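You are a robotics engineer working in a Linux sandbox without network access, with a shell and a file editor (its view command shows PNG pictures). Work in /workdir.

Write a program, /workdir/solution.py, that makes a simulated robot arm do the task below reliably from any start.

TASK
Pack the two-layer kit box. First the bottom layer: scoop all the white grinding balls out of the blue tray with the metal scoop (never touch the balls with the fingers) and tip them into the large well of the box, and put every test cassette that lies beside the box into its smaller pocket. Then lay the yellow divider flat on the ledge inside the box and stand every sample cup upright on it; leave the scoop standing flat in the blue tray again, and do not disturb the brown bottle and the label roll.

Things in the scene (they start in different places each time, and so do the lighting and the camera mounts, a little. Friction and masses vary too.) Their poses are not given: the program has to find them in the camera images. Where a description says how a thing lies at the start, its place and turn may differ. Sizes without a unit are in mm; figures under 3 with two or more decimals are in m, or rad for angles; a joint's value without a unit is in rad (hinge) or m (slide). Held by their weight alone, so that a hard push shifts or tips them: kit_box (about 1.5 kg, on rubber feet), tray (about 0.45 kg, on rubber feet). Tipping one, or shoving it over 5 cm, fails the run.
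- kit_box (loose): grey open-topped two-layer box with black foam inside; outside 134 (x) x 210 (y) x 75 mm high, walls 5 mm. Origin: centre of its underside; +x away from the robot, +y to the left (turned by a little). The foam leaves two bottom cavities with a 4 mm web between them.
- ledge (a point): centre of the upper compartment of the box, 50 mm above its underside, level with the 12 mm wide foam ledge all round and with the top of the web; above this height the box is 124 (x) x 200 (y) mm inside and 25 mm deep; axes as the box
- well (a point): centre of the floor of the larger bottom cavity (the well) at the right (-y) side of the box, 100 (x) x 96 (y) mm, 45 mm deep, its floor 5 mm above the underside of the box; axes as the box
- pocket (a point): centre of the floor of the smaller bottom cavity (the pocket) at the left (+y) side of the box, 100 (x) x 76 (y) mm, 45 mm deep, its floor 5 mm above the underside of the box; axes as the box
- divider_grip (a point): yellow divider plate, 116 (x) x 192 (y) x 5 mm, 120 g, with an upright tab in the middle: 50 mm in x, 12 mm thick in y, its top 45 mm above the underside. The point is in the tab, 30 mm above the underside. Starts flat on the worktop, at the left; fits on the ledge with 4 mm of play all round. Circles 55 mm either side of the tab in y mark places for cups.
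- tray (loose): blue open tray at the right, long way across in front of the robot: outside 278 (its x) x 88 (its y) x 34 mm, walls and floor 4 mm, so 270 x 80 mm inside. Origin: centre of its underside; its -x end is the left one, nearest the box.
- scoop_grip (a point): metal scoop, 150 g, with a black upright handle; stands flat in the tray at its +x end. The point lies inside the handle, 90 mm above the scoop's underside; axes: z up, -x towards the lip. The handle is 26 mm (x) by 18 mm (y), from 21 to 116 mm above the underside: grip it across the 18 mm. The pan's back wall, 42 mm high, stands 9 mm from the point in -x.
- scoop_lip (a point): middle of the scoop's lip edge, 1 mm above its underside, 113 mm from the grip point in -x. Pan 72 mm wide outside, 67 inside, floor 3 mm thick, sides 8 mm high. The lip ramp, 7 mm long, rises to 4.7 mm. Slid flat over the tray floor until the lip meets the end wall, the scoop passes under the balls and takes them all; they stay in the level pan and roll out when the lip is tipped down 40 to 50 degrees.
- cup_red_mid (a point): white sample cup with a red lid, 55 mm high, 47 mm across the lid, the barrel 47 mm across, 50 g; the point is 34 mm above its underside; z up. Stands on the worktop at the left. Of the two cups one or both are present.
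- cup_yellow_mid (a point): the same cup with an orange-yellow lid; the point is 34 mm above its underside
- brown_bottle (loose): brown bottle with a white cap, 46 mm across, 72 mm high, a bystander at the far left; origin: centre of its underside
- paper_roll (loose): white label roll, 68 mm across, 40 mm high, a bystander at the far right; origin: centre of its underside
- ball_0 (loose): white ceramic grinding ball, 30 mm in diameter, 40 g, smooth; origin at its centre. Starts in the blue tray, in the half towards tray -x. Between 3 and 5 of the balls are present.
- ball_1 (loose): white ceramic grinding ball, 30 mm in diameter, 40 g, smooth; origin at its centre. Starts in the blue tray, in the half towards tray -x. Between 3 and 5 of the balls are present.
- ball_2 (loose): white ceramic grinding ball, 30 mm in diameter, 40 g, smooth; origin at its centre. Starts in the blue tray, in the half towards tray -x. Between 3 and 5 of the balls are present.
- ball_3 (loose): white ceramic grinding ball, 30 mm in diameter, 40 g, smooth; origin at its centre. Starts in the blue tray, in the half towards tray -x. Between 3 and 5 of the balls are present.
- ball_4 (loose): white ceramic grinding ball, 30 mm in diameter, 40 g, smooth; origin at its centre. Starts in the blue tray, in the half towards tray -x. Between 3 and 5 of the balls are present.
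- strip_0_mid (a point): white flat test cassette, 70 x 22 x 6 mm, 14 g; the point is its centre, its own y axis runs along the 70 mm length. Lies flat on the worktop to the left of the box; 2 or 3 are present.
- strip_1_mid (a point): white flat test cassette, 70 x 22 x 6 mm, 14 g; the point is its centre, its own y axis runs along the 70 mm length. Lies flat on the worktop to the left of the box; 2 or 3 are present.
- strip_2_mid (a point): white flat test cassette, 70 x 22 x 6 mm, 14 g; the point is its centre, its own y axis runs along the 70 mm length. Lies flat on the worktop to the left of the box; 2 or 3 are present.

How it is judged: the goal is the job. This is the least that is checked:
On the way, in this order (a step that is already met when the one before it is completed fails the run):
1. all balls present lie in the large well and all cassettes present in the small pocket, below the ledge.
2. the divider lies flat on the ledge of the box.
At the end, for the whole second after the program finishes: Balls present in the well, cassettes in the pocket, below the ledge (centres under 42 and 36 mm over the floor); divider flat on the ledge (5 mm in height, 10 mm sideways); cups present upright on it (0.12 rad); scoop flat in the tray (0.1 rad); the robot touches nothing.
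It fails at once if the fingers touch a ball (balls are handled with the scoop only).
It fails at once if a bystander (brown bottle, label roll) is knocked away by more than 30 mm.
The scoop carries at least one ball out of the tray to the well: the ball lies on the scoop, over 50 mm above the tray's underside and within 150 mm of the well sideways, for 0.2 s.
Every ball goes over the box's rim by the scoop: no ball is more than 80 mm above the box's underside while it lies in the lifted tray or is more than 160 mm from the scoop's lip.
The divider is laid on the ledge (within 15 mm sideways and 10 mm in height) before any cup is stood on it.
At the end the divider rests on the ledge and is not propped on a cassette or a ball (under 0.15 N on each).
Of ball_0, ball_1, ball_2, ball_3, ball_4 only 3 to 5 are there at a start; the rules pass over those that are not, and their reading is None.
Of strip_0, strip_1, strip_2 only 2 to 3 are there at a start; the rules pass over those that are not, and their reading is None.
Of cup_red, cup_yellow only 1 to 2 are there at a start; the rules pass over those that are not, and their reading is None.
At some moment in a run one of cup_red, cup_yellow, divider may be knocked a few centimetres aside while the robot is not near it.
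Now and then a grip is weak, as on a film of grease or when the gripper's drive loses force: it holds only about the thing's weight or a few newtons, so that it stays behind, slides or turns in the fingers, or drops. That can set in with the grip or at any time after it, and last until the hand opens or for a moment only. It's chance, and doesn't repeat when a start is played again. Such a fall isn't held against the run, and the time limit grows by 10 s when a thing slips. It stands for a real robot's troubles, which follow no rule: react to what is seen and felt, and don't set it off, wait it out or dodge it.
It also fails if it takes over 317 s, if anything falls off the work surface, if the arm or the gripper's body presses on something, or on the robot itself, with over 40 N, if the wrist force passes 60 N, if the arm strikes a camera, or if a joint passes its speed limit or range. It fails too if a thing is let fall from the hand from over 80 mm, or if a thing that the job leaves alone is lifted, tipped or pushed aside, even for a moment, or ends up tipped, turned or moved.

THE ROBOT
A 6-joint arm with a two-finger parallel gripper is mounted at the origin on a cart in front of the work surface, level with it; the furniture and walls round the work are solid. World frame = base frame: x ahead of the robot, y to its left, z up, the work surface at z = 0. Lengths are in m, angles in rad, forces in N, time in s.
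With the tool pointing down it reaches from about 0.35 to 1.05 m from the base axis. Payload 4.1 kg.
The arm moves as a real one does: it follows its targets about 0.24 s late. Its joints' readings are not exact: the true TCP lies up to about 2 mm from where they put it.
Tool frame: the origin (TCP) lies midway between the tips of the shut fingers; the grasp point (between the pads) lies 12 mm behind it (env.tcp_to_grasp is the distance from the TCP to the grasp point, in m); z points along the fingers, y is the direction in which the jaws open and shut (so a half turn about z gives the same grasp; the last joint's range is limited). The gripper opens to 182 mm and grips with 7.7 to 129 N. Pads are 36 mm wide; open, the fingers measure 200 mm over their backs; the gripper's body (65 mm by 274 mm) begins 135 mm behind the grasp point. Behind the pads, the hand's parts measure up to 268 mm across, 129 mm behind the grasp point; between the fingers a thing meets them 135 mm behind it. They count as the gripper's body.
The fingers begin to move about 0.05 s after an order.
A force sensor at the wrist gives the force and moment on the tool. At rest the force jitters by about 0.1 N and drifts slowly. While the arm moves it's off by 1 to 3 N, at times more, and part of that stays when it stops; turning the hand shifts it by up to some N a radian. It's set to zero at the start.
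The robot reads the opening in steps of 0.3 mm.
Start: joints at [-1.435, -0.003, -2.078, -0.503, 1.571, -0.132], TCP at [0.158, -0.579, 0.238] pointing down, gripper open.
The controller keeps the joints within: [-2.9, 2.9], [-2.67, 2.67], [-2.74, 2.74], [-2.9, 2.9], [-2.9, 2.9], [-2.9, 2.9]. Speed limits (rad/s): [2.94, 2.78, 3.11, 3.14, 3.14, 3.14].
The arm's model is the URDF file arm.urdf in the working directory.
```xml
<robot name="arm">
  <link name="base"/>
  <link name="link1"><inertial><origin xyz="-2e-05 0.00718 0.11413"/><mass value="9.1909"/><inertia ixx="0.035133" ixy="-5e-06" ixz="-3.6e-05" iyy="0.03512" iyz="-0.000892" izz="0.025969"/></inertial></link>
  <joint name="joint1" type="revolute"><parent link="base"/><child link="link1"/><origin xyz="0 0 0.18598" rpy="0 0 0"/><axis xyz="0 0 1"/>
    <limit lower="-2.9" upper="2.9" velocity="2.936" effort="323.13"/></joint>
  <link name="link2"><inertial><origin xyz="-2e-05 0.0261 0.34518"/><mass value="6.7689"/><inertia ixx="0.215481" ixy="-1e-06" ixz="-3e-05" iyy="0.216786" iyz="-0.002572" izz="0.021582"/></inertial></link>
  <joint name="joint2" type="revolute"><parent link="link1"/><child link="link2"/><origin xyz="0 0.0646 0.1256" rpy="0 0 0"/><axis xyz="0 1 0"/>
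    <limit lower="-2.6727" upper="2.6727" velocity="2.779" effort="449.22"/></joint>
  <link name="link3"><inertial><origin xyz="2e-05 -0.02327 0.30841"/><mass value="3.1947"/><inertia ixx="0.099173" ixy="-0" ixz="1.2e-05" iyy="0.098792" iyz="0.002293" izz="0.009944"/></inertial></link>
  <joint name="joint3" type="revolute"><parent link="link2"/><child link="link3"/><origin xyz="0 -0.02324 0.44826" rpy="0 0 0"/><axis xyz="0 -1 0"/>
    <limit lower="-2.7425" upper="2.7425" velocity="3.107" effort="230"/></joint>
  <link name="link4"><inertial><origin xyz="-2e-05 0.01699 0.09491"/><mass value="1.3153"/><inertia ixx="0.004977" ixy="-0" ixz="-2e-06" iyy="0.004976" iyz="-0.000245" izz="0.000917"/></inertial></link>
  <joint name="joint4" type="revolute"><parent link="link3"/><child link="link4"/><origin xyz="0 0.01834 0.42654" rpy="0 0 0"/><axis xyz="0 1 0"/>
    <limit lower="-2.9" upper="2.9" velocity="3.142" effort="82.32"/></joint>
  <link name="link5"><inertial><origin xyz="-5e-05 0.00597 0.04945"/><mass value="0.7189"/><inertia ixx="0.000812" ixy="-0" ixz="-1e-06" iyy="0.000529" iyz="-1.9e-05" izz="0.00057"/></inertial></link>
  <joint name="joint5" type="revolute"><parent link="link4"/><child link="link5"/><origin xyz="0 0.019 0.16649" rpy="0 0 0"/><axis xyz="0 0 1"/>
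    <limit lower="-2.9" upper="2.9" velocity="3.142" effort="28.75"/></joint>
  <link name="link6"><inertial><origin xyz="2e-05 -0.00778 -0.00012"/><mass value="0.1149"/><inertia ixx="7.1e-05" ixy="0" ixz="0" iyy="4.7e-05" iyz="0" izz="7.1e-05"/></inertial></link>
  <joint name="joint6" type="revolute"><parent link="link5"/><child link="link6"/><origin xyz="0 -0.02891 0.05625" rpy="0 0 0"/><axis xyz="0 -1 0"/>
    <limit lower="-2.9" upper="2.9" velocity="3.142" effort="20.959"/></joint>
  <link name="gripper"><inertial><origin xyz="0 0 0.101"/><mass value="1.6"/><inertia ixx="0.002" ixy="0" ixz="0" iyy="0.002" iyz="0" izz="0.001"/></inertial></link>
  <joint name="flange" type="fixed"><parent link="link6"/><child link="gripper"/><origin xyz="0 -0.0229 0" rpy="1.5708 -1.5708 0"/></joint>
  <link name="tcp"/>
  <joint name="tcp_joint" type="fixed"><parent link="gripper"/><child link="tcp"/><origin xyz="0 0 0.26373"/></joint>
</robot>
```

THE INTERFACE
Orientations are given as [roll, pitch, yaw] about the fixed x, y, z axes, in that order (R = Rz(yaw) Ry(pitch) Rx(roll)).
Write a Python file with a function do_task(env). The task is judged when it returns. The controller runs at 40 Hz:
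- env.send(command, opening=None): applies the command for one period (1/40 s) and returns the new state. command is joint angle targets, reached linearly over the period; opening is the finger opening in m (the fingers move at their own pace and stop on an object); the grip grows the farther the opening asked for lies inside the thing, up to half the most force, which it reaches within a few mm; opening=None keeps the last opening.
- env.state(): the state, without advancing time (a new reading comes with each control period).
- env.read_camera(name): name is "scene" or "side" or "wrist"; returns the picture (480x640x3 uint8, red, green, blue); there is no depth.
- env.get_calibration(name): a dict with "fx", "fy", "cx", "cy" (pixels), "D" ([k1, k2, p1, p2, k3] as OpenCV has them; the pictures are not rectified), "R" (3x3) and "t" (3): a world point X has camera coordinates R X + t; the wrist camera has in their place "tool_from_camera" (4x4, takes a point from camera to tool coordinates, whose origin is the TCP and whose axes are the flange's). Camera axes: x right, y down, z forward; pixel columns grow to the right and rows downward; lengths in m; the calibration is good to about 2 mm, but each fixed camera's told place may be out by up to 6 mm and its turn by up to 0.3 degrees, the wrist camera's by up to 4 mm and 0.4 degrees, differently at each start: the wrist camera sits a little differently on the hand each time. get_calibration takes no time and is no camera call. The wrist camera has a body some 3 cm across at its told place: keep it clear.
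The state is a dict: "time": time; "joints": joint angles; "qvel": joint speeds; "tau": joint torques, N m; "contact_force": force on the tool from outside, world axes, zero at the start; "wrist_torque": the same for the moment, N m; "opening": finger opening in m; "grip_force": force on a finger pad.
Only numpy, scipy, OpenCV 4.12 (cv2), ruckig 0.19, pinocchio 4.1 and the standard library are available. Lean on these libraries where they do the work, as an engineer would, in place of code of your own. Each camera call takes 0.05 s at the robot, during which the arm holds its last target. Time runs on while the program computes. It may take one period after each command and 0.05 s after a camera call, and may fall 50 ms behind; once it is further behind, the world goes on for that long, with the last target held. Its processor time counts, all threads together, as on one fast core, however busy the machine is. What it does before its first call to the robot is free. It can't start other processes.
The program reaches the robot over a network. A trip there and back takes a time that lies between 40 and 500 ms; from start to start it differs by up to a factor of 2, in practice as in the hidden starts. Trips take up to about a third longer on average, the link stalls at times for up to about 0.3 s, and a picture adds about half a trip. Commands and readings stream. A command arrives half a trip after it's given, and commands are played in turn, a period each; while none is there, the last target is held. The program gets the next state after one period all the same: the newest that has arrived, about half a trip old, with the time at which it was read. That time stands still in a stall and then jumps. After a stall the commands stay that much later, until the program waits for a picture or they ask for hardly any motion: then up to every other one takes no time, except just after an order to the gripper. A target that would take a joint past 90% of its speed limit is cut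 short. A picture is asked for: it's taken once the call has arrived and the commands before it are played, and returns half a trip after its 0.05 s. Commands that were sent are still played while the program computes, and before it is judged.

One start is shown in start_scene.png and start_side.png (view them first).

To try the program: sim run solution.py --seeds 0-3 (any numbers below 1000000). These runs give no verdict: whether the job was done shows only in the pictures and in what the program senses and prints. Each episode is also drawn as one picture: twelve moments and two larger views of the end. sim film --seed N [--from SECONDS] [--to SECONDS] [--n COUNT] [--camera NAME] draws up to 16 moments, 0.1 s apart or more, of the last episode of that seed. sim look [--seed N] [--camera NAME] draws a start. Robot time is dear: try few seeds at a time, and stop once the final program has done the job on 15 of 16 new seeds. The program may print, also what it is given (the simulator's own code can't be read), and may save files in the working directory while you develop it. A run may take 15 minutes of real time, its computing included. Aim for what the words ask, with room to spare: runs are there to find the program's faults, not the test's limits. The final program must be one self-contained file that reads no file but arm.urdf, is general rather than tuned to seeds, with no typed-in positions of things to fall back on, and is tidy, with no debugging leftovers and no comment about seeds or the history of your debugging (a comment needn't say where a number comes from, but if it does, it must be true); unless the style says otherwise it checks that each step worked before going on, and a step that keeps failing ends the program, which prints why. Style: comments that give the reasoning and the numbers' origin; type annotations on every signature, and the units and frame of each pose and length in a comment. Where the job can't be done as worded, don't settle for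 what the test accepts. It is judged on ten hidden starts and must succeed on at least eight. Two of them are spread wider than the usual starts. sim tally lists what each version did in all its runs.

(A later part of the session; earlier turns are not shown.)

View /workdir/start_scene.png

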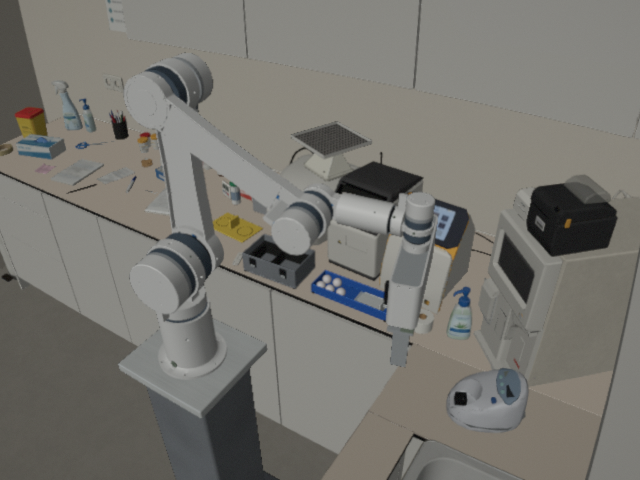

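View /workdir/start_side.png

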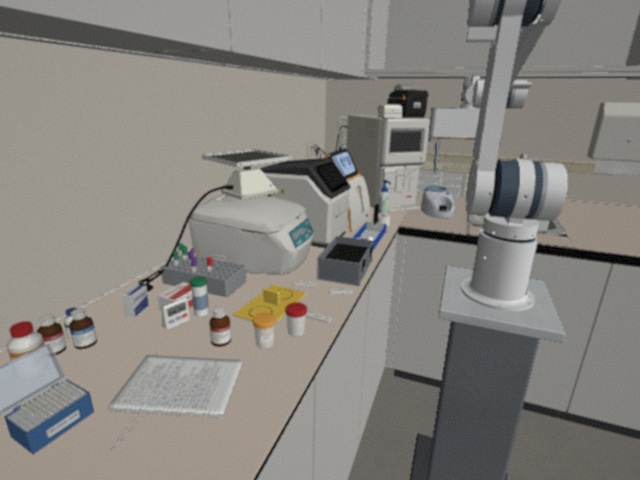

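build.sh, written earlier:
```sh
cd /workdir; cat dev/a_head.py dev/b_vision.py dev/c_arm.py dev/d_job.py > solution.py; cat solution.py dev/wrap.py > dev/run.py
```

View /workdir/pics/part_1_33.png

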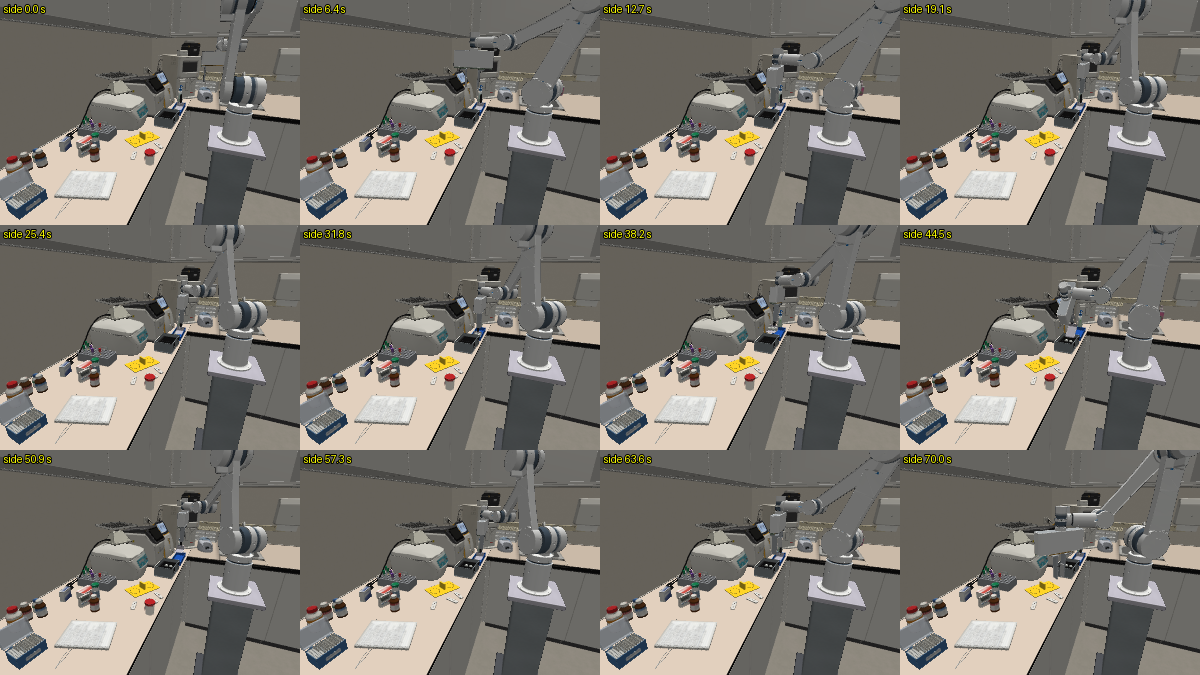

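```bash
cd /workdir; sim film --seed 33 --from 51 --to 57 --n 16 --camera side
```

View /workdir/pics/part_2_33.png

```text
picture: /workdir/pics/part_2_33.png
```

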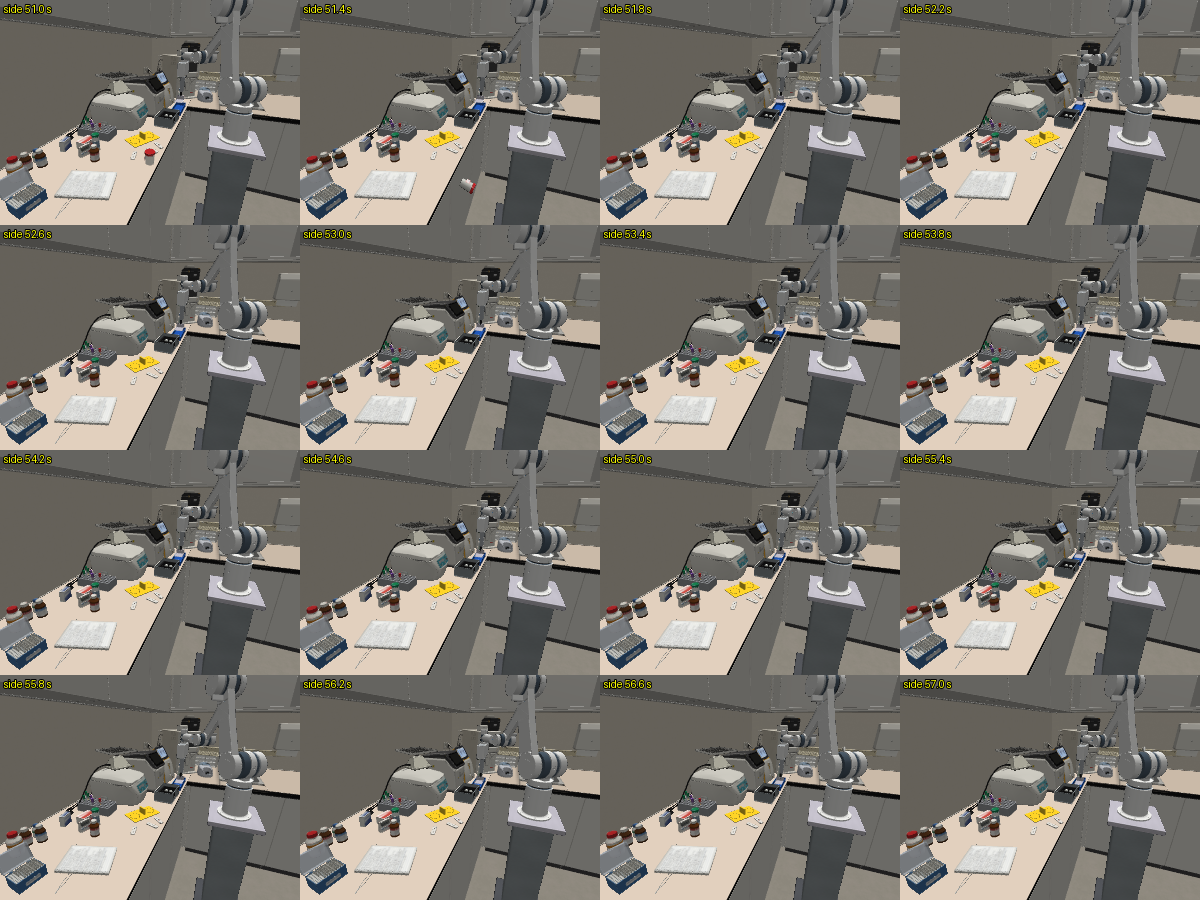

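```bash
cd /workdir; python - <<'E'
import sys;sys.path.insert(0,'/workdir/dev')
from ed import Ed
e=Ed('b_vision.py')
e.between("def find_cassettes","@dataclass\nclass Worktop",'''def small_white_patches(plan: Plan) -> tuple[Array, Array]:
    """Masks of the white patches that are small enough to be cassettes, and of the bare worktop."""
    colours = cv2.blur(plan.balanced(), (2, 2))
    bare = plan.seen & (np.abs(colours - 1).max(-1) < 0.15) & (np.abs(colours[..., 2] - colours[..., 0]) < 0.045)
    # A cassette is only a little paler and bluer than the worktop, so the light's slow fall-off is taken out.
    levels = np.where(bare[..., None], 128 * colours, 128).astype(np.uint8)
    red, _, blue = (colours * 128 / cv2.medianBlur(levels, 75)).transpose(2, 0, 1)
    white = (plan.seen & (blue > 1.03) & (blue * blue > 1.1 * red)).astype(np.uint8)
    # The notebook is white too, and its lines of writing cut it into strips; closing makes it one patch.
    for contour in blobs(cv2.morphologyEx(white, cv2.MORPH_CLOSE, np.ones((5, 5), np.uint8))):
        if plan.area(contour) > 4 * np.prod(CASSETTE_SIZE):
            cv2.fillConvexPoly(white, cv2.convexHull(contour), 0)
    return white.astype(np.float32), bare


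def find_cassettes(view: View, box: Array) -> list[Array]:
    """World poses of the cassettes that lie flat on the worktop beside the box (world pose)."""
    plan = view.bench(CASSETTE_THICKNESS)
    white, bare = small_white_patches(plan)
    yaws = np.radians(np.arange(-90, 90, 10))
    scores, halos = [], []
    for yaw in yaws:
        body, grown = (plan.kernel(footprint(frame(yaw=yaw), rectangle(np.add(CASSETTE_SIZE, extra))))
                       for extra in (-0.002, 0.012))
        halos.append(grown - body)
        weights = body / body.sum() - halos[-1] / halos[-1].sum()
        scores.append(cv2.filter2D(white, -1, weights, borderType=cv2.BORDER_CONSTANT))
    found: list[Array] = []
    for column, row in peaks(np.max(scores, axis=0), 0.4, 0.020 / plan.scale):
        best = int(np.argmax([score[row, column] for score in scores]))
        pose, agreement = fit(view, CASSETTE, frame(*plan.point(column, row)[:2], 0.0, yaws[best]), reaches=(6, 4, 2.5))
        taken = [footprint(other, rectangle(CASSETTE_SIZE)) for other in found]
        taken += [footprint(box, rectangle(BOX_SIZE)), CENTRIFUGE]
        apart = all(gap(footprint(pose, rectangle(CASSETTE_SIZE)), other) > -0.004 for other in taken)
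        if agreement > 0.65 and apart and coverage(bare, halos[best])[row, column] > 0.2:
            found.append(pose)
    return found


''').w()
e=Ed('d_job.py')
e.between("    def seen_hold","    def set_down",'''    def seen_hold(self, view: View, model: Sequence[Outline], freedom: Sequence[int]) -> Array:
        """The load's pose in the tool frame by a view, or the believed one if its edges do not show."""
        pose, agreement = fit(view, model, view.tool @ self.hold, freedom, reaches=(16, 6, 2.5))
        return relative(view.tool, pose) if agreement > 0.6 else self.hold

    def lift_off(self, model: Sequence[Outline], back: float = 0.0) -> None:
        """Lift the load 12 mm, `back` m along its own x, and check that it came along while a fall is still short.

        Comparing the same fit before and after cancels its bias, which can be several mm in height.
        """
        view = self.arm.picture()
        self.hold = self.seen_hold(view, model, FLAT)
        before = self.seen_hold(view, model, UPRIGHT)
        self.carry(raised(self.arm.tool @ self.hold, 0.012) @ frame(back), SLOW)
        slid = self.seen_hold(self.arm.picture(), model, UPRIGHT)[2, 3] - before[2, 3]
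        if slid > 0.003:
            self.hold = raised(self.hold, slid)  # along the tool's +z, which points down
        need(slid <= 0.003 and self.arm.is_firm(), "the grip is too weak to carry it")

''')
e.r("self.seen_hold(PAN, FLAT)","self.seen_hold(self.arm.picture(), PAN, FLAT)").r("self.seen_hold(PAN, UPRIGHT)","self.seen_hold(self.arm.picture(), PAN, UPRIGHT)").r("self.seen_hold(DIVIDER,","self.seen_hold(self.arm.picture(), DIVIDER,").w()
E
sh dev/build.sh; cat > dev/reg.py <<'E'
exec(open('/workdir/dev/off.py').read())
import glob,solution
ims=[]
for tag in sys.argv[1:] or [x[-10:-4] for x in sorted(glob.glob('/workdir/dev/rec/*.pkl'))]:
    V=views(tag);ts=sorted(V);box=fit(V[ts[3]],BOX,find_box(V[ts[0]]))[0];print(tag)
    for t in ts:
        v=V[t]
        if v.tool[2,3]>.29 and v.tool[1,3]>.1:
            w=find_worktop(v,box);plan=v.bench(.006);wh,bare=small_white_patches(plan)
            print('  ',t,'y%.2f'%v.tool[1,3],[(P(c)[:2].astype(int).tolist(),round(fit(v,CASSETTE,c,reaches=(2.5,))[1],2)) for c in w.cassettes],'cups',[(P(c)[:2].astype(int).tolist(),round(fit(v,LID,c,(0,1),reaches=(2.5,))[1],2)) for c in w.cups],len(w.bystanders))
            if tag=='436612' and t>100 or tag=='460470' and t<70: ims.append(np.dstack([wh*255,bare*160,plan.rgb[...,2]*.5]).astype('u1').transpose(1,0,2)[::-1,::-1])
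if ims:mont(ims,'/workdir/dev/z.png')
E
python dev/reg.py
```

View /workdir/dev/z.png

```text
303373
   70.8 y0.37 [([417, 336], np.float64(1.0)), ([440, 240], np.float64(1.0))] cups [([477, 505], 0.0), ([377, 430], 0.0)] 1
   98.1 y0.37 [([440, 240], np.float64(1.0))] cups [([477, 505], 0.0), ([377, 430], 0.0)] 1
   119.3 y0.37 [] cups [([477, 505], 0.0), ([377, 430], 0.0)] 1
   125.1 y0.37 [] cups [([477, 505], 0.0), ([377, 430], 0.0)] 1
   139.9 y0.37 [] cups [([477, 505], 0.0), ([377, 430], 0.0)] 1
   170.6 y0.37 [] cups [([477, 505], 0.0), ([377, 430], 0.0)] 1
   195.0 y0.37 [] cups [([377, 430], 0.0)] 1
304438
   67.9 y0.19 [([418, 260], np.float64(0.98)), ([510, 402], np.float64(1.0)), ([436, 322], np.float64(0.97))] cups [] 1
   87.2 y0.19 [([510, 402], np.float64(1.0)), ([436, 322], np.float64(0.97))] cups [] 1
   107.2 y0.19 [([510, 402], np.float64(1.0))] cups [] 1
   109.9 y0.46 [([509, 402], np.float64(1.0))] cups [] 1
   129.5 y0.19 [] cups [] 1
   132.3 y0.46 [] cups [] 1
   166.2 y0.19 [] cups [] 1
   169.1 y0.46 [] cups [] 1
   175.5 y0.19 [] cups [] 1
   178.2 y0.46 [] cups [] 1
   184.7 y0.19 [] cups [] 1
   187.4 y0.46 [] cups [] 1
   193.8 y0.19 [] cups [] 1
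   196.6 y0.46 [] cups [] 1
338577
   68.5 y0.35 [([426, 199], np.float64(1.0)), ([527, 183], np.float64(1.0)), ([415, 429], np.float64(1.0))] cups [([499, 412], 0.0)] 1
   88.2 y0.35 [([527, 182], np.float64(1.0)), ([415, 430], np.float64(1.0))] cups [([499, 412], 0.0)] 1
   108.1 y0.35 [([415, 430], np.float64(1.0))] cups [([499, 412], 0.0)] 1
   127.6 y0.35 [] cups [([499, 412], 0.0)] 1
   163.4 y0.35 [] cups [([499, 412], 0.0)] 1
436612
   69.4 y0.32 [([513, 261], np.float64(1.0)), ([446, 217], np.float64(1.0))] cups [([454, 459], 0.0), ([412, 373], 0.0)] 1
   88.5 y0.32 [([446, 217], np.float64(1.0))] cups [([454, 459], 0.0), ([412, 373], 0.0)] 1
   107.0 y0.32 [] cups [([454, 459], 0.0), ([412, 372], 0.0)] 1
   109.4 y0.46 [] cups [([454, 459], 0.0), ([412, 372], 0.0)] 1
460470
   68.2 y0.37 [([463, 341], np.float64(0.98)), ([429, 273], np.float64(0.98)), ([437, 213], np.float64(0.97))] cups [([495, 494], 0.0)] 1
   87.0 y0.37 [([463, 341], np.float64(0.98)), ([437, 213], np.float64(0.98))] cups [([495, 494], 0.0)] 1
   106.0 y0.37 [([437, 213], np.float64(0.98))] cups [([496, 494], 0.0)] 1
   125.5 y0.37 [] cups [([495, 494], 0.0)] 1
   160.0 y0.37 [] cups [([496, 494], 0.0)] 1
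560359
   65.6 y0.35 [([401, 220], np.float64(1.0)), ([501, 218], np.float64(1.0))] cups [([416, 320], 0.0)] 2
   86.6 y0.35 [([501, 218], np.float64(1.0))] cups [([416, 320], 0.0)] 2
   105.7 y0.35 [] cups [([416, 320], 0.0)] 2
   139.3 y0.35 [] cups [([416, 320], 0.0)] 2
```

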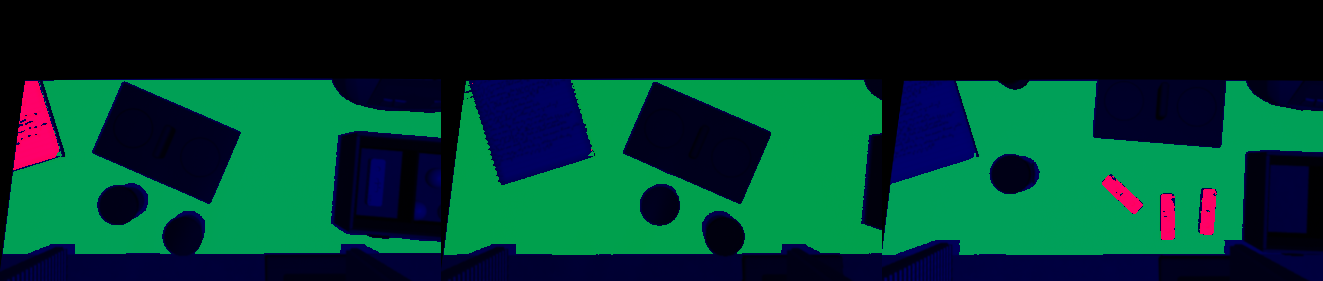

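```bash
cd /workdir; sim run dev/run.py --seeds 19 ; sim run dev/run.py --seeds 24-25 | grep -v "seen_hold\|touch_down.*None"; sim run dev/run.py --seeds 52 | grep -v "seen_hold\|touch_down.*None"; python dev/dips.py
```

```text
seed 19: ran (199.55 s, 2.83 s of it while the program computed)
  peaks (forces smoothed over 0.04 s; joint_speed as a share of its limit): {'wrist_N': 3.83, 'joint_speed': 0.59}
  printed:
    tag 436612
        survey 15.9 ([477.6, 43.8, 0.0, 0.0, 0.0, -4.9], [442.8, -235.4, 0.0, 0.0, 0.0, -89.5], [0.9, -3.9, 1.3, -0.4, 0.3, -0.1])
     15.9 s  finding the box and the tray: done
        look_at_scoop 17.8 ([109.5, 1.4, 4.0, 0.0, 0.0, -0.3], 4)
    The grip has only 5 N; gripping again
    The grip has only 28 N; gripping again
        take 26.3 ([439.2, -344.9, 79.0, 180.0, -0.0, 0.2], 50, 0.0, 25.7)
        seen_hold 26.8 [-0.7, -0.2, -0.0, 0.0, 0.0, -0.1]
        seen_hold 34.7 [0.1, -0.2, 0.0, 0.0, 0.0, -0.4]
        seen_hold 34.7 [0.0, 0.0, 0.0, 0.0, 0.0, 0.0]
        seen_hold 36.6 [-0.0, 0.0, -0.1, 0.0, -0.0, 0.0]
        touch_down 43.2 None
        seen_hold 55.6 [0.0, 0.0, -0.5, 0.0, -0.0, 0.0]
        touch_down 63.3 None
        look_at_scoop 67.8 ([97.8, 0.4, 4.0, -0.0, -0.0, 0.3], 0)
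     70.7 s  scooping the balls: done
        take 80.5 ([513.8, 261.3, 2.3, -180.0, 0.0, -61.6], 34, 0.0, 21.2)
        take 99.5 ([446.1, 217.0, 2.3, 180.0, -0.0, 4.3], 34, 0.0, 21.2)
    117.3 s  packing the cassettes: done
        is_on_ledge 120.2 [33.3, 365.5, 0.0, 0.0, 0.0, -18.6]
        take 126.6 ([541.7, 405.2, 20.0, -180.0, 0.0, -23.4], 36, 0.0, 11.7)
        seen_hold 127.0 [1.5, 0.8, -0.0, 0.0, 0.0, -0.2]
        seen_hold 127.0 [-0.0, 0.0, -1.1, 0.0, 0.0, 0.0]
        seen_hold 129.7 [-0.0, 0.0, -1.2, 0.0, 0.0, 0.0]
        seen_hold 135.0 [0.2, -0.2, -1.1, -0.0, -0.0, 0.0]
        touch_down 142.0 None
        is_on_ledge 146.3 [-0.6, -0.2, 50.3, -0.0, 0.9, -0.0]
    146.3 s  laying the divider: done
        cups_on_divider 146.7 []
        take 156.3 ([454.2, 460.0, 22.0, 180.0, -0.0, 0.0], 65, 0.0, 46.0)
        seen_hold 156.7 unseen
        seen_hold 156.7 unseen
        seen_hold 159.2 unseen
        touch_down 168.8 None
        cups_on_divider 173.2 [[1.3, -54.0]]
        take 182.7 ([412.3, 373.2, 22.0, 180.0, -0.0, 0.0], 65, 0.0, 46.0)
        seen_hold 183.1 unseen
        seen_hold 183.1 unseen
        seen_hold 185.3 unseen
        touch_down 193.9 None
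        cups_on_divider 198.2 [[1.3, -54.0], [1.3, 56.5]]
    198.2 s  standing the cups: done
seed 19 drawn, picture: /workdir/pics/film_19_19.png
1 run
seed 24: ran (227.65 s, 3.47 s of it while the program computed)
  peaks (forces smoothed over 0.04 s; joint_speed as a share of its limit): {'wrist_N': 3.71, 'joint_speed': 0.51}
  printed:
    tag 500654
        survey 16.2 ([452.6, 7.0, 0.0, 0.0, -0.0, 0.2], [460.5, -342.1, 0.0, 0.0, 0.0, -93.2], [2.2, 0.9, 1.4, -0.3, 0.3, 0.4])
     16.2 s  finding the box and the tray: done
        look_at_scoop 18.2 ([114.6, 1.1, 4.0, 0.0, 0.0, -0.2], 3)
        take 24.2 ([449.3, -456.5, 79.0, -180.0, 0.0, -3.4], 50, 0.0, 25.7)
        look_at_scoop 66.5 ([97.7, -0.1, 4.0, 0.0, 0.0, -0.1], 0)
     69.5 s  scooping the balls: done
        take 79.3 ([433.9, 201.0, 2.3, 180.0, -0.0, 9.9], 34, 0.0, 21.2)
        take 98.8 ([423.0, 288.9, 2.3, -180.0, 0.0, -35.7], 34, 0.0, 21.2)
        take 118.4 ([547.3, 165.8, 2.3, -180.0, 0.0, -12.8], 80, 0.7, 68.4)
    137.0 s  packing the cassettes: done
        is_on_ledge 140.0 [95.3, 320.6, 0.0, 0.0, -0.0, 8.2]
        take 147.3 ([546.5, 328.1, 20.0, -180.0, 0.0, -81.6], 74, 0.1, 49.5)
        is_on_ledge 167.8 [0.2, 2.5, 50.5, -0.0, 0.9, 0.1]
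    167.8 s  laying the divider: done
        cups_on_divider 168.3 []
        take 178.6 ([472.8, 455.1, 22.0, -180.0, 0.0, -45.0], 65, 0.04, 46.0)
        cups_on_divider 196.8 [[2.2, -54.1]]
        take 209.1 ([456.2, 510.5, 22.0, 180.0, -0.0, 0.0], 65, 0.0, 46.0)
        cups_on_divider 226.2 [[2.2, -54.1], [1.2, 56.1]]
    226.2 s  standing the cups: done
seed 25: ran (218.42 s, 3.01 s of it while the program computed)
  peaks (forces smoothed over 0.04 s; joint_speed as a share of its limit): {'wrist_N': 4.3, 'joint_speed': 0.52}
  printed:
    tag 287125
        survey 15.4 ([461.8, -11.1, 0.0, 0.0, 0.0, -1.3], [445.7, -291.6, 0.0, 0.0, 0.0, -87.5], [1.1, -4.4, 1.5, -0.3, 0.4, 0.4])
     15.4 s  finding the box and the tray: done
        look_at_scoop 17.9 ([107.0, 0.1, 4.0, -0.0, -0.0, 1.0], 5)
        take 23.6 ([444.0, -398.5, 79.0, 180.0, -0.0, 3.5], 50, 0.0, 25.7)
        look_at_scoop 63.2 ([97.8, -0.4, 4.0, 0.0, 0.0, -0.1], 0)
     66.0 s  scooping the balls: done
        take 75.8 ([429.5, 190.3, 2.3, 180.0, -0.0, 77.7], 34, 0.0, 21.2)
        take 95.1 ([438.4, 273.7, 2.3, 180.0, -0.0, 0.2], 34, 0.0, 21.2)
        take 114.0 ([427.6, 330.1, 2.3, -180.0, 0.0, -7.1], 34, 0.0, 21.2)
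    132.1 s  packing the cassettes: done
        is_on_ledge 135.6 [108.0, 316.2, 0.0, 0.0, 0.0, -4.3]
        take 142.5 ([577.1, 302.6, 20.0, 180.0, -0.0, 84.4], 74, 0.1, 49.5)
        is_on_ledge 162.8 [1.4, 0.6, 50.3, -0.0, 0.8, 0.0]
    162.8 s  laying the divider: done
        cups_on_divider 163.1 []
        take 172.5 ([446.4, 396.4, 22.0, 180.0, -0.0, 0.0], 65, 0.0, 46.0)
        cups_on_divider 188.8 [[1.4, -53.8]]
        take 200.8 ([492.5, 492.6, 22.0, 180.0, -0.0, 0.0], 65, 0.0, 46.0)
        cups_on_divider 217.0 [[1.3, -54.4], [1.6, 55.9]]
    217.0 s  standing the cups: done
seed 24 drawn, picture: /workdir/pics/film_21_24.png
seed 25 drawn, picture: /workdir/pics/film_21_25.png
2 run
seed 52: ran (208.72 s, 3.62 s of it while the program computed)
  peaks (forces smoothed over 0.04 s; joint_speed as a share of its limit): {'wrist_N': 3.42, 'joint_speed': 0.51}
  printed:
    tag 482413
        survey 15.0 ([465.3, 41.5, 0.0, 0.0, 0.0, -5.5], [442.2, -244.1, 0.0, 0.0, 0.0, -93.7], [-0.6, -3.6, -2.2, -0.0, 0.3, 0.2])
     15.0 s  finding the box and the tray: done
        look_at_scoop 16.1 ([108.5, 1.7, 4.0, 0.0, 0.0, -0.1], 3)
        take 21.8 ([430.9, -352.1, 79.0, -180.0, 0.0, -3.8], 50, 0.0, 25.7)
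        look_at_scoop 60.1 ([98.1, -0.3, 4.0, -0.0, -0.0, 0.1], 0)
     63.4 s  scooping the balls: done
        take 72.7 ([426.7, 212.3, 2.3, -180.0, 0.0, -0.0], 34, 0.0, 21.2)
        take 91.6 ([470.5, 308.8, 2.3, 180.0, -0.0, 81.4], 34, 0.0, 21.2)
        take 110.5 ([431.7, 374.6, 2.3, 180.0, -0.0, 74.6], 34, 0.0, 21.2)
    128.2 s  packing the cassettes: done
        is_on_ledge 130.8 [102.2, 284.2, 0.0, 0.0, -0.0, 1.2]
        take 137.7 ([594.1, 314.7, 20.0, 180.0, -0.0, 85.7], 74, 0.1, 49.5)
        is_on_ledge 156.5 [1.0, -0.3, 50.6, -0.1, 0.8, -0.0]
    156.5 s  laying the divider: done
        cups_on_divider 156.9 []
        take 166.6 ([438.4, 502.9, 22.0, 180.0, -0.0, 0.0], 65, 0.0, 46.0)
        cups_on_divider 182.7 [[1.8, -53.8]]
        take 192.4 ([553.9, 446.0, 22.0, 180.0, -0.0, 0.0], 65, 0.0, 46.0)
        cups_on_divider 207.4 [[1.2, 56.7], [1.8, -53.8]]
    207.4 s  standing the cups: done
seed 52 drawn, picture: /workdir/pics/film_22_52.png
1 run
303373 ['t=21.2 after 0.2 for 9.7 F=25.6', 't=84.1 after 5.5 for 0.3 F=29.1', 't=133.4 after 0.2 for 2.1 F=10.5']
460470 ['t=112.4 after 0.2 for 0.3 F=24.0']
482413 []
436612 ['t=23.3 after 0.2 for 0.4 F=4.7', 't=24.6 after 0.2 for 0.3 F=28.0']
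304438 []
338577 []
287125 []
500654 []
560359 ['t=72.0 after 0.2 for 0.4 F=1.0', 't=145.6 after 0.2 for 0.2 F=1.6']
```

```bash
cd /workdir; cat > dev/t.py <<'E'
exec(open('/workdir/dev/off.py').read())
ims=[]
for tag in ('500654','436612','482413','287125'):
    V=views(tag);ts=sorted(V);L=V[ts[-1]].lens
    for v in V.values(): v.lens=L
    box=fit(V[ts[3]],BOX,find_box(V[ts[0]]))[0]
    groups=[(BOX,box,[V[t] for t in ts[:4]]),(TRAY,find_tray(V[ts[4]]),[V[ts[0]],V[ts[4]]])]
    k=[i for i,t in enumerate(ts) if abs(V[t].tool[2,3]-.22)<.002 and t>100][-1]
    groups.append((DIVIDER,find_divider(V[ts[k]]),[V[ts[k]],V[ts[k+1]]]))
    ms=[[match_edges(v,o,fit(v,m,p,FREE)[0],2.5) for v in vs for o in m] for m,p,vs in groups]
    def err(x,mask):
        x=x.copy();x[6:11]*=mask;seat=nudged(L.seat,x[:6]);out=[]
        for g,(m,p,vs),u in zip(ms,groups,x[11:].reshape(-1,4)):
            for mm in g:
                c=transform(np.linalg.inv(mm.view.tool@seat),transform(p@frame(u[0],u[1],0,u[2]),mm.points));n=c[:,:2]/c[:,2:]
                n=n*(1+x[9]*(n**2).sum(1,keepdims=True))*(1+x[6])*[1,1+x[10]]
                px=n*L.matrix[0,0]+L.matrix[:2,2]+x[7:9]
                out.append(((px-mm.pixels)*mm.normals).sum(1)+u[3])
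        return np.concatenate(out)
    for mask in ([0,0,0,0,0],[1,0,0,0,0],[0,1,1,0,0],[0,0,0,1,0],[1,1,1,1,1]):
        r=least_squares(err,np.zeros(23),args=(np.array(mask),),loss='soft_l1',f_scale=.3)
        print(tag,mask,round(r.cost,1),(r.x[:3]*1e3).round(1),np.degrees(r.x[3:6]).round(2),(r.x[6:11]*mask).round(4),r.x[14::4].round(2))
    if tag=='436612':
        ims+=[show(near(V,t),[(LID,frame(.4542,.46))]) for t in (152,156.7)]
mont(ims,'dev/z.png',2)
E
python dev/t.py
```

View /workdir/dev/z.png

```text
500654 [0, 0, 0, 0, 0] 38.0 [0.1 0.3 0. ] [ 0.04 -0.01  0.01] [ 0. -0.  0. -0.  0.] [ 0.31 -0.26 -0.09]
500654 [1, 0, 0, 0, 0] 37.8 [0.  0.2 0.9] [0.02 0.   0.01] [-0.002 -0.     0.     0.     0.   ] [ 0.31 -0.26 -0.1 ]
500654 [0, 1, 1, 0, 0] 36.4 [0.2 0.3 0.4] [0.34 0.12 0.03] [ 0.     1.325 -2.848 -0.     0.   ] [ 0.33 -0.19 -0.06]
500654 [0, 0, 0, 1, 0] 37.9 [0.1 0.3 0.1] [ 0.03 -0.01  0.01] [ 0.     0.    -0.    -0.002 -0.   ] [ 0.31 -0.24 -0.1 ]
500654 [1, 1, 1, 1, 1] 35.5 [0.1 0.1 1.8] [0.56 0.18 0.03] [-0.003  1.754 -4.981  0.005  0.001] [ 0.32 -0.23 -0.09]
436612 [0, 0, 0, 0, 0] 59.1 [-0.2  0.6 -0.5] [0.06 0.03 0.  ] [ 0. -0. -0.  0.  0.] [ 0.38 -0.21 -0.15]
436612 [1, 0, 0, 0, 0] 58.9 [-0.1  0.7 -1.2] [0.08 0.02 0.  ] [ 0.002 -0.     0.    -0.    -0.   ] [ 0.38 -0.21 -0.13]
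436612 [0, 1, 1, 0, 0] 58.8 [-0.3  0.5 -0.3] [ 0.18 -0.   -0.  ] [ 0.    -0.427 -1.158 -0.     0.   ] [ 0.39 -0.21 -0.16]
436612 [0, 0, 0, 1, 0] 59.1 [-0.2  0.6 -0.5] [0.06 0.03 0.  ] [0.    0.    0.    0.001 0.   ] [ 0.38 -0.21 -0.14]
436612 [1, 1, 1, 1, 1] 57.8 [-0.2  0.7 -1.2] [ 0.06  0.   -0.01] [ 0.002 -0.269  0.011 -0.002 -0.001] [ 0.41 -0.17 -0.11]
482413 [0, 0, 0, 0, 0] 27.3 [ 0. -0.  0.] [-0.   -0.   -0.01] [-0. -0. -0.  0. -0.] [ 0.38 -0.31 -0.22]
482413 [1, 0, 0, 0, 0] 27.3 [ 0.  -0.1  0.4] [-0.01  0.   -0.01] [-0.001  0.     0.     0.    -0.   ] [ 0.38 -0.31 -0.22]
482413 [0, 1, 1, 0, 0] 26.4 [ 0.1 -0.   0.3] [ 0.24  0.06 -0.  ] [ 0.     0.688 -2.221 -0.    -0.   ] [ 0.4  -0.27 -0.19]
482413 [0, 0, 0, 1, 0] 26.8 [ 0.1 -0.1  0.3] [-0.01 -0.   -0.01] [-0.    -0.    -0.    -0.005 -0.   ] [ 0.37 -0.3  -0.24]
482413 [1, 1, 1, 1, 1] 26.1 [ 0.1 -0.1  0.3] [ 0.25  0.06 -0.  ] [ 0.001  0.631 -2.333 -0.004  0.   ] [ 0.38 -0.28 -0.21]
287125 [0, 0, 0, 0, 0] 28.8 [ 0.2  0.  -0. ] [-0.   -0.03 -0.01] [ 0.  0.  0.  0. -0.] [ 0.33 -0.24 -0.23]
287125 [1, 0, 0, 0, 0] 28.1 [ 0.2 -0.2  1.2] [-0.02 -0.02 -0.01] [-0.003  0.     0.    -0.     0.   ] [ 0.33 -0.23 -0.25]
287125 [0, 1, 1, 0, 0] 27.7 [ 0.3 -0.   0.3] [ 0.24  0.05 -0.  ] [-0.     0.8   -2.287  0.     0.   ] [ 0.35 -0.2  -0.22]
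287125 [0, 0, 0, 1, 0] 27.2 [ 0.4 -0.1  0.4] [-0.01 -0.05 -0.  ] [ 0.     0.    -0.    -0.006  0.   ] [ 0.32 -0.23 -0.28]
287125 [1, 1, 1, 1, 1] 26.7 [ 0.3 -0.2  0.9] [ 0.23 -0.06 -0.01] [-0.001 -0.157 -2.276 -0.005  0.001] [ 0.33 -0.23 -0.27]
```

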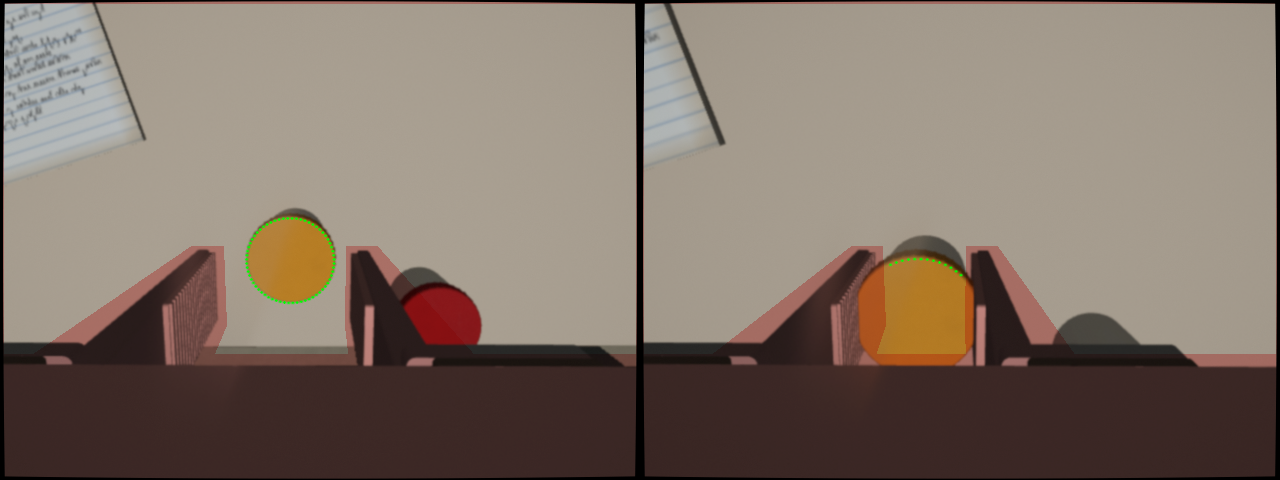

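```bash
cd /workdir; sed -i 's/for m in matches) < 12:/for m in matches) < 8:/' dev/b_vision.py; sh dev/build.sh; cat > dev/t.py <<'E'
exec(open('/workdir/dev/off.py').read())
ims=[]
for tag,t0,t1 in (('500654',146,168),('287125',142,163)):
  V=views(tag);ts=sorted(V);box=fit(near(V,t0-11),BOX,find_box(V[ts[0]]))[0];print(P(box))
  hold=None
  for t in ts:
    if t0<t<t1:
        v=V[t]
        if v.tool[2,3]<.13:
            g=frame(*v.tool[:2,3],v.tool[2,3]-.02,half_turn_towards(heading(v.tool)+np.pi/2,0));p,a=fit(v,DIVIDER,g,FLAT+UPRIGHT);p2,a=fit(v,DIVIDER,g,FREE)
            print(t,P(relative(g,p)),P(relative(g,p2)),a);ims.append(show(v,[(DIVIDER,p)]))
        else: p=find_divider(v);print(P(relative(box,p)));ims.append(show(v,[(DIVIDER,p)]))
  d=rec.read(tag)
  for q,s,o in [l for l in d['log'] if t1-14<l[1]['time']<t1-3][::25]: print(s['time'],P(relative(box,fk(q)))[:3],P(relative(box,fk(s['joints'])))[:3],s['contact_force'],s['opening'])
mont(ims,'dev/z.png',4)
V=views('436612')
for t in (156.7,159.2,183.1,185.3):
    v=near(V,t);g=frame(*v.tool[:2,3],v.tool[2,3]-.022)
    p,a=fit(v,LID,g,FLAT,(16,6,2.5));print(t,P(relative(g,p)),a,[(P(relative(p,r[0]))[2],r[1]) for dz in (0,.005,.012) for r in [fit(v,LID,raised(p,dz),UPRIGHT,(16,6,2.5))]])
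E
python dev/t.py
```

View /workdir/dev/z.png

```text
[456.   12.3   0.    0.   -0.    0.6]
147.8 [ 0.5 -1.5 -1.1  0.   0.  -0. ] [ 0.6 -1.4 -0.5  0.4  0.7 -0. ] 1.0
150.3 [ 0.5 -1.4 -1.2  0.   0.  -0. ] [ 0.6 -1.4 -0.6  0.4  0.7 -0. ] 1.0
155.0 [ 0.4 -1.7 -0.8  0.   0.  -0. ] [ 0.5 -1.7 -0.4  0.4  0.3 -0. ] 1.0
[-3.1 -2.7 50.5 -0.   0.9 -0.2]
154.0083 [ -3.8  -3.9 120. ] [ -0.6  14.5 122.4] [ 0.843 -0.446 -1.081] 0.049478
155.0417 [ -3.8  -3.9 120. ] [ -3.8  -4.1 120. ] [ 0.223  0.673 -1.179] 0.049478
155.6833 [ -3.8  -3.6 115.8] [ -4.3  -4.1 119.6] [ 0.116  0.636 -0.937] 0.049478
156.2917 [ -3.8  -3.6 115.8] [ -4.   -4.1 115.9] [-0.256  0.457 -1.296] 0.049478
156.9083 [ -3.8  -3.6 101.8] [ -3.5  -4.2 114. ] [-0.165  0.911 -0.964] 0.049478
157.5583 [ -3.8  -3.6 101.8] [ -3.7  -4.2 102.1] [-0.17   0.319 -1.197] 0.049478
158.1667 [-3.8 -3.6 97.6] [ -3.6  -4.2 101.5] [ 0.362  0.563 -0.925] 0.049478
158.7917 [-3.8 -3.6 92.6] [-3.8 -4.2 96.4] [-0.103  0.13  -1.169] 0.049478
159.425 [-3.8 -3.6 87.6] [-3.8 -3.7 91.4] [ 0.025  0.319 -1.381] 0.049478
160.0333 [-3.8 -3.6 83.1] [-3.8 -3.7 86.7] [-0.027  0.61  -1.146] 0.049478
160.675 [-3.8 -3.6 78. ] [-3.7 -2.9 81.8] [-0.254  0.414 -1.009] 0.049478
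161.1917 [-3.8 -3.6 73.5] [-3.7 -2.9 77.5] [ 0.017  0.646 -1.1  ] 0.049478
161.925 [-3.8 -3.6 71.7] [-3.7 -2.9 73.7] [-0.078  0.505 -1.225] 0.049478
162.55 [-3.8 -3.6 70.8] [-3.7 -2.9 71.3] [-0.184  0.476 -1.057] 0.049478
163.175 [-3.8 -3.6 71. ] [-3.6 -2.9 71. ] [-0.053  0.498  0.23 ] 0.069498
163.7917 [-3.8 -3.6 80.7] [-4.1 -3.4 71. ] [ 0.062  0.388 -0.093] 0.069498
164.4167 [ -3.8  -3.6 120.8] [-4.8 -3.2 80.4] [-0.057  0.405 -0.273] 0.069498
[461.8 -11.    0.    0.    0.   -1.3]
142.8 [-0.6 -0.2 -0.8  0.   0.  -0. ] [-0.7 -0.2 -0.3 -0.1 -1.3 -0. ] 1.0
145.2 [-0.5 -0.2 -0.9  0.  -0.   0. ] [-0.7 -0.2 -0.3 -0.1 -1.4 -0. ] 1.0
150.3 [-0.5 -0.  -0.3  0.  -0.   0. ] [-0.7 -0.1  0.2 -0.1 -1.4 -0. ] 1.0
[ 1.4  0.6 50.3 -0.   0.8  0. ]
149.0333 [  0.5   0.2 120. ] [  1.7   4.3 121. ] [ 0.126 -0.193 -1.221] 0.049478
149.65 [  0.5   0.2 120. ] [  0.6   0.6 120.2] [ 0.047  0.174 -1.134] 0.049478
150.525 [  0.5   0.2 119. ] [  0.6   0.6 120.2] [ 0.004  0.171 -1.256] 0.049478
151.1667 [  0.5   0.  115.3] [ -0.5   0.7 115.8] [ 0.211  0.305 -1.166] 0.049478
151.7917 [  0.5   0.  111.8] [  0.5   0.1 115.3] [-0.082  0.136 -1.212] 0.049478
152.4167 [  0.5   0.  101.3] [ -0.   -0.6 103.2] [-0.277  0.291 -1.607] 0.049478
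153.05 [  0.5   0.  101.3] [  0.6  -0.7 101.4] [ 0.034  0.468 -1.051] 0.049478
153.6667 [  0.5   0.  100.4] [  0.5  -0.7 101.3] [ 0.107  0.353 -1.217] 0.049478
154.2917 [ 0.5  0.  94.1] [ 0.4 -0.6 97.6] [ 0.128  0.189 -1.517] 0.049478
154.925 [ 0.5  0.  88.3] [ 0.5 -0.7 91.9] [-0.015  0.202 -1.255] 0.049478
155.55 [ 0.5  0.  82.5] [ 0.5  0.2 86.2] [-0.06  0.47 -1.32] 0.049478
156.1583 [ 0.5  0.  76.7] [ 0.5  0.2 80.5] [ 0.239  0.304 -1.105] 0.049478
156.7833 [ 0.5  0.  71.7] [ 0.6  0.7 74.9] [ 0.343  0.271 -1.356] 0.049478
157.4167 [ 0.5  0.  70.3] [ 0.6  0.7 71.1] [ 0.228  0.348 -1.087] 0.049478
158.0417 [ 0.5  0.  70.6] [ 0.7  0.7 70.5] [-0.096  0.325  0.313] 0.069498
158.675 [ 0.5  0.  80.3] [-1.4  1.  71.9] [ 0.405  0.32  -0.186] 0.069498
159.2917 [  0.5   0.  124.3] [-0.7  0.9 82.3] [ 0.18   0.211 -0.273] 0.069498
159.9167 [ -0.    0.2 160.4] [ -0.3   0.8 137.3] [ 0.243  0.46  -0.269] 0.069498
156.7 [ 1.5  0.4  0.   0.   0.  -0. ] 1.0 [(np.float64(0.0), np.float64(1.0)), (np.float64(0.0), np.float64(1.0)), (np.float64(0.0), np.float64(1.0))]
159.2 [ 1.5  0.5  0.   0.   0.  -0. ] 1.0 [(np.float64(0.0), np.float64(1.0)), (np.float64(0.0), np.float64(1.0)), (np.float64(0.0), np.float64(1.0))]
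183.1 [ 1.3  0.6  0.   0.   0.  -0. ] 1.0 [(np.float64(-0.0), np.float64(1.0)), (np.float64(-0.0), np.float64(1.0)), (np.float64(-0.0), np.float64(1.0))]
185.3 [ 1.4  0.6  0.   0.   0.  -0. ] 1.0 [(np.float64(0.0), np.float64(1.0)), (np.float64(0.0), np.float64(1.0)), (np.float64(-0.0), np.float64(1.0))]
```

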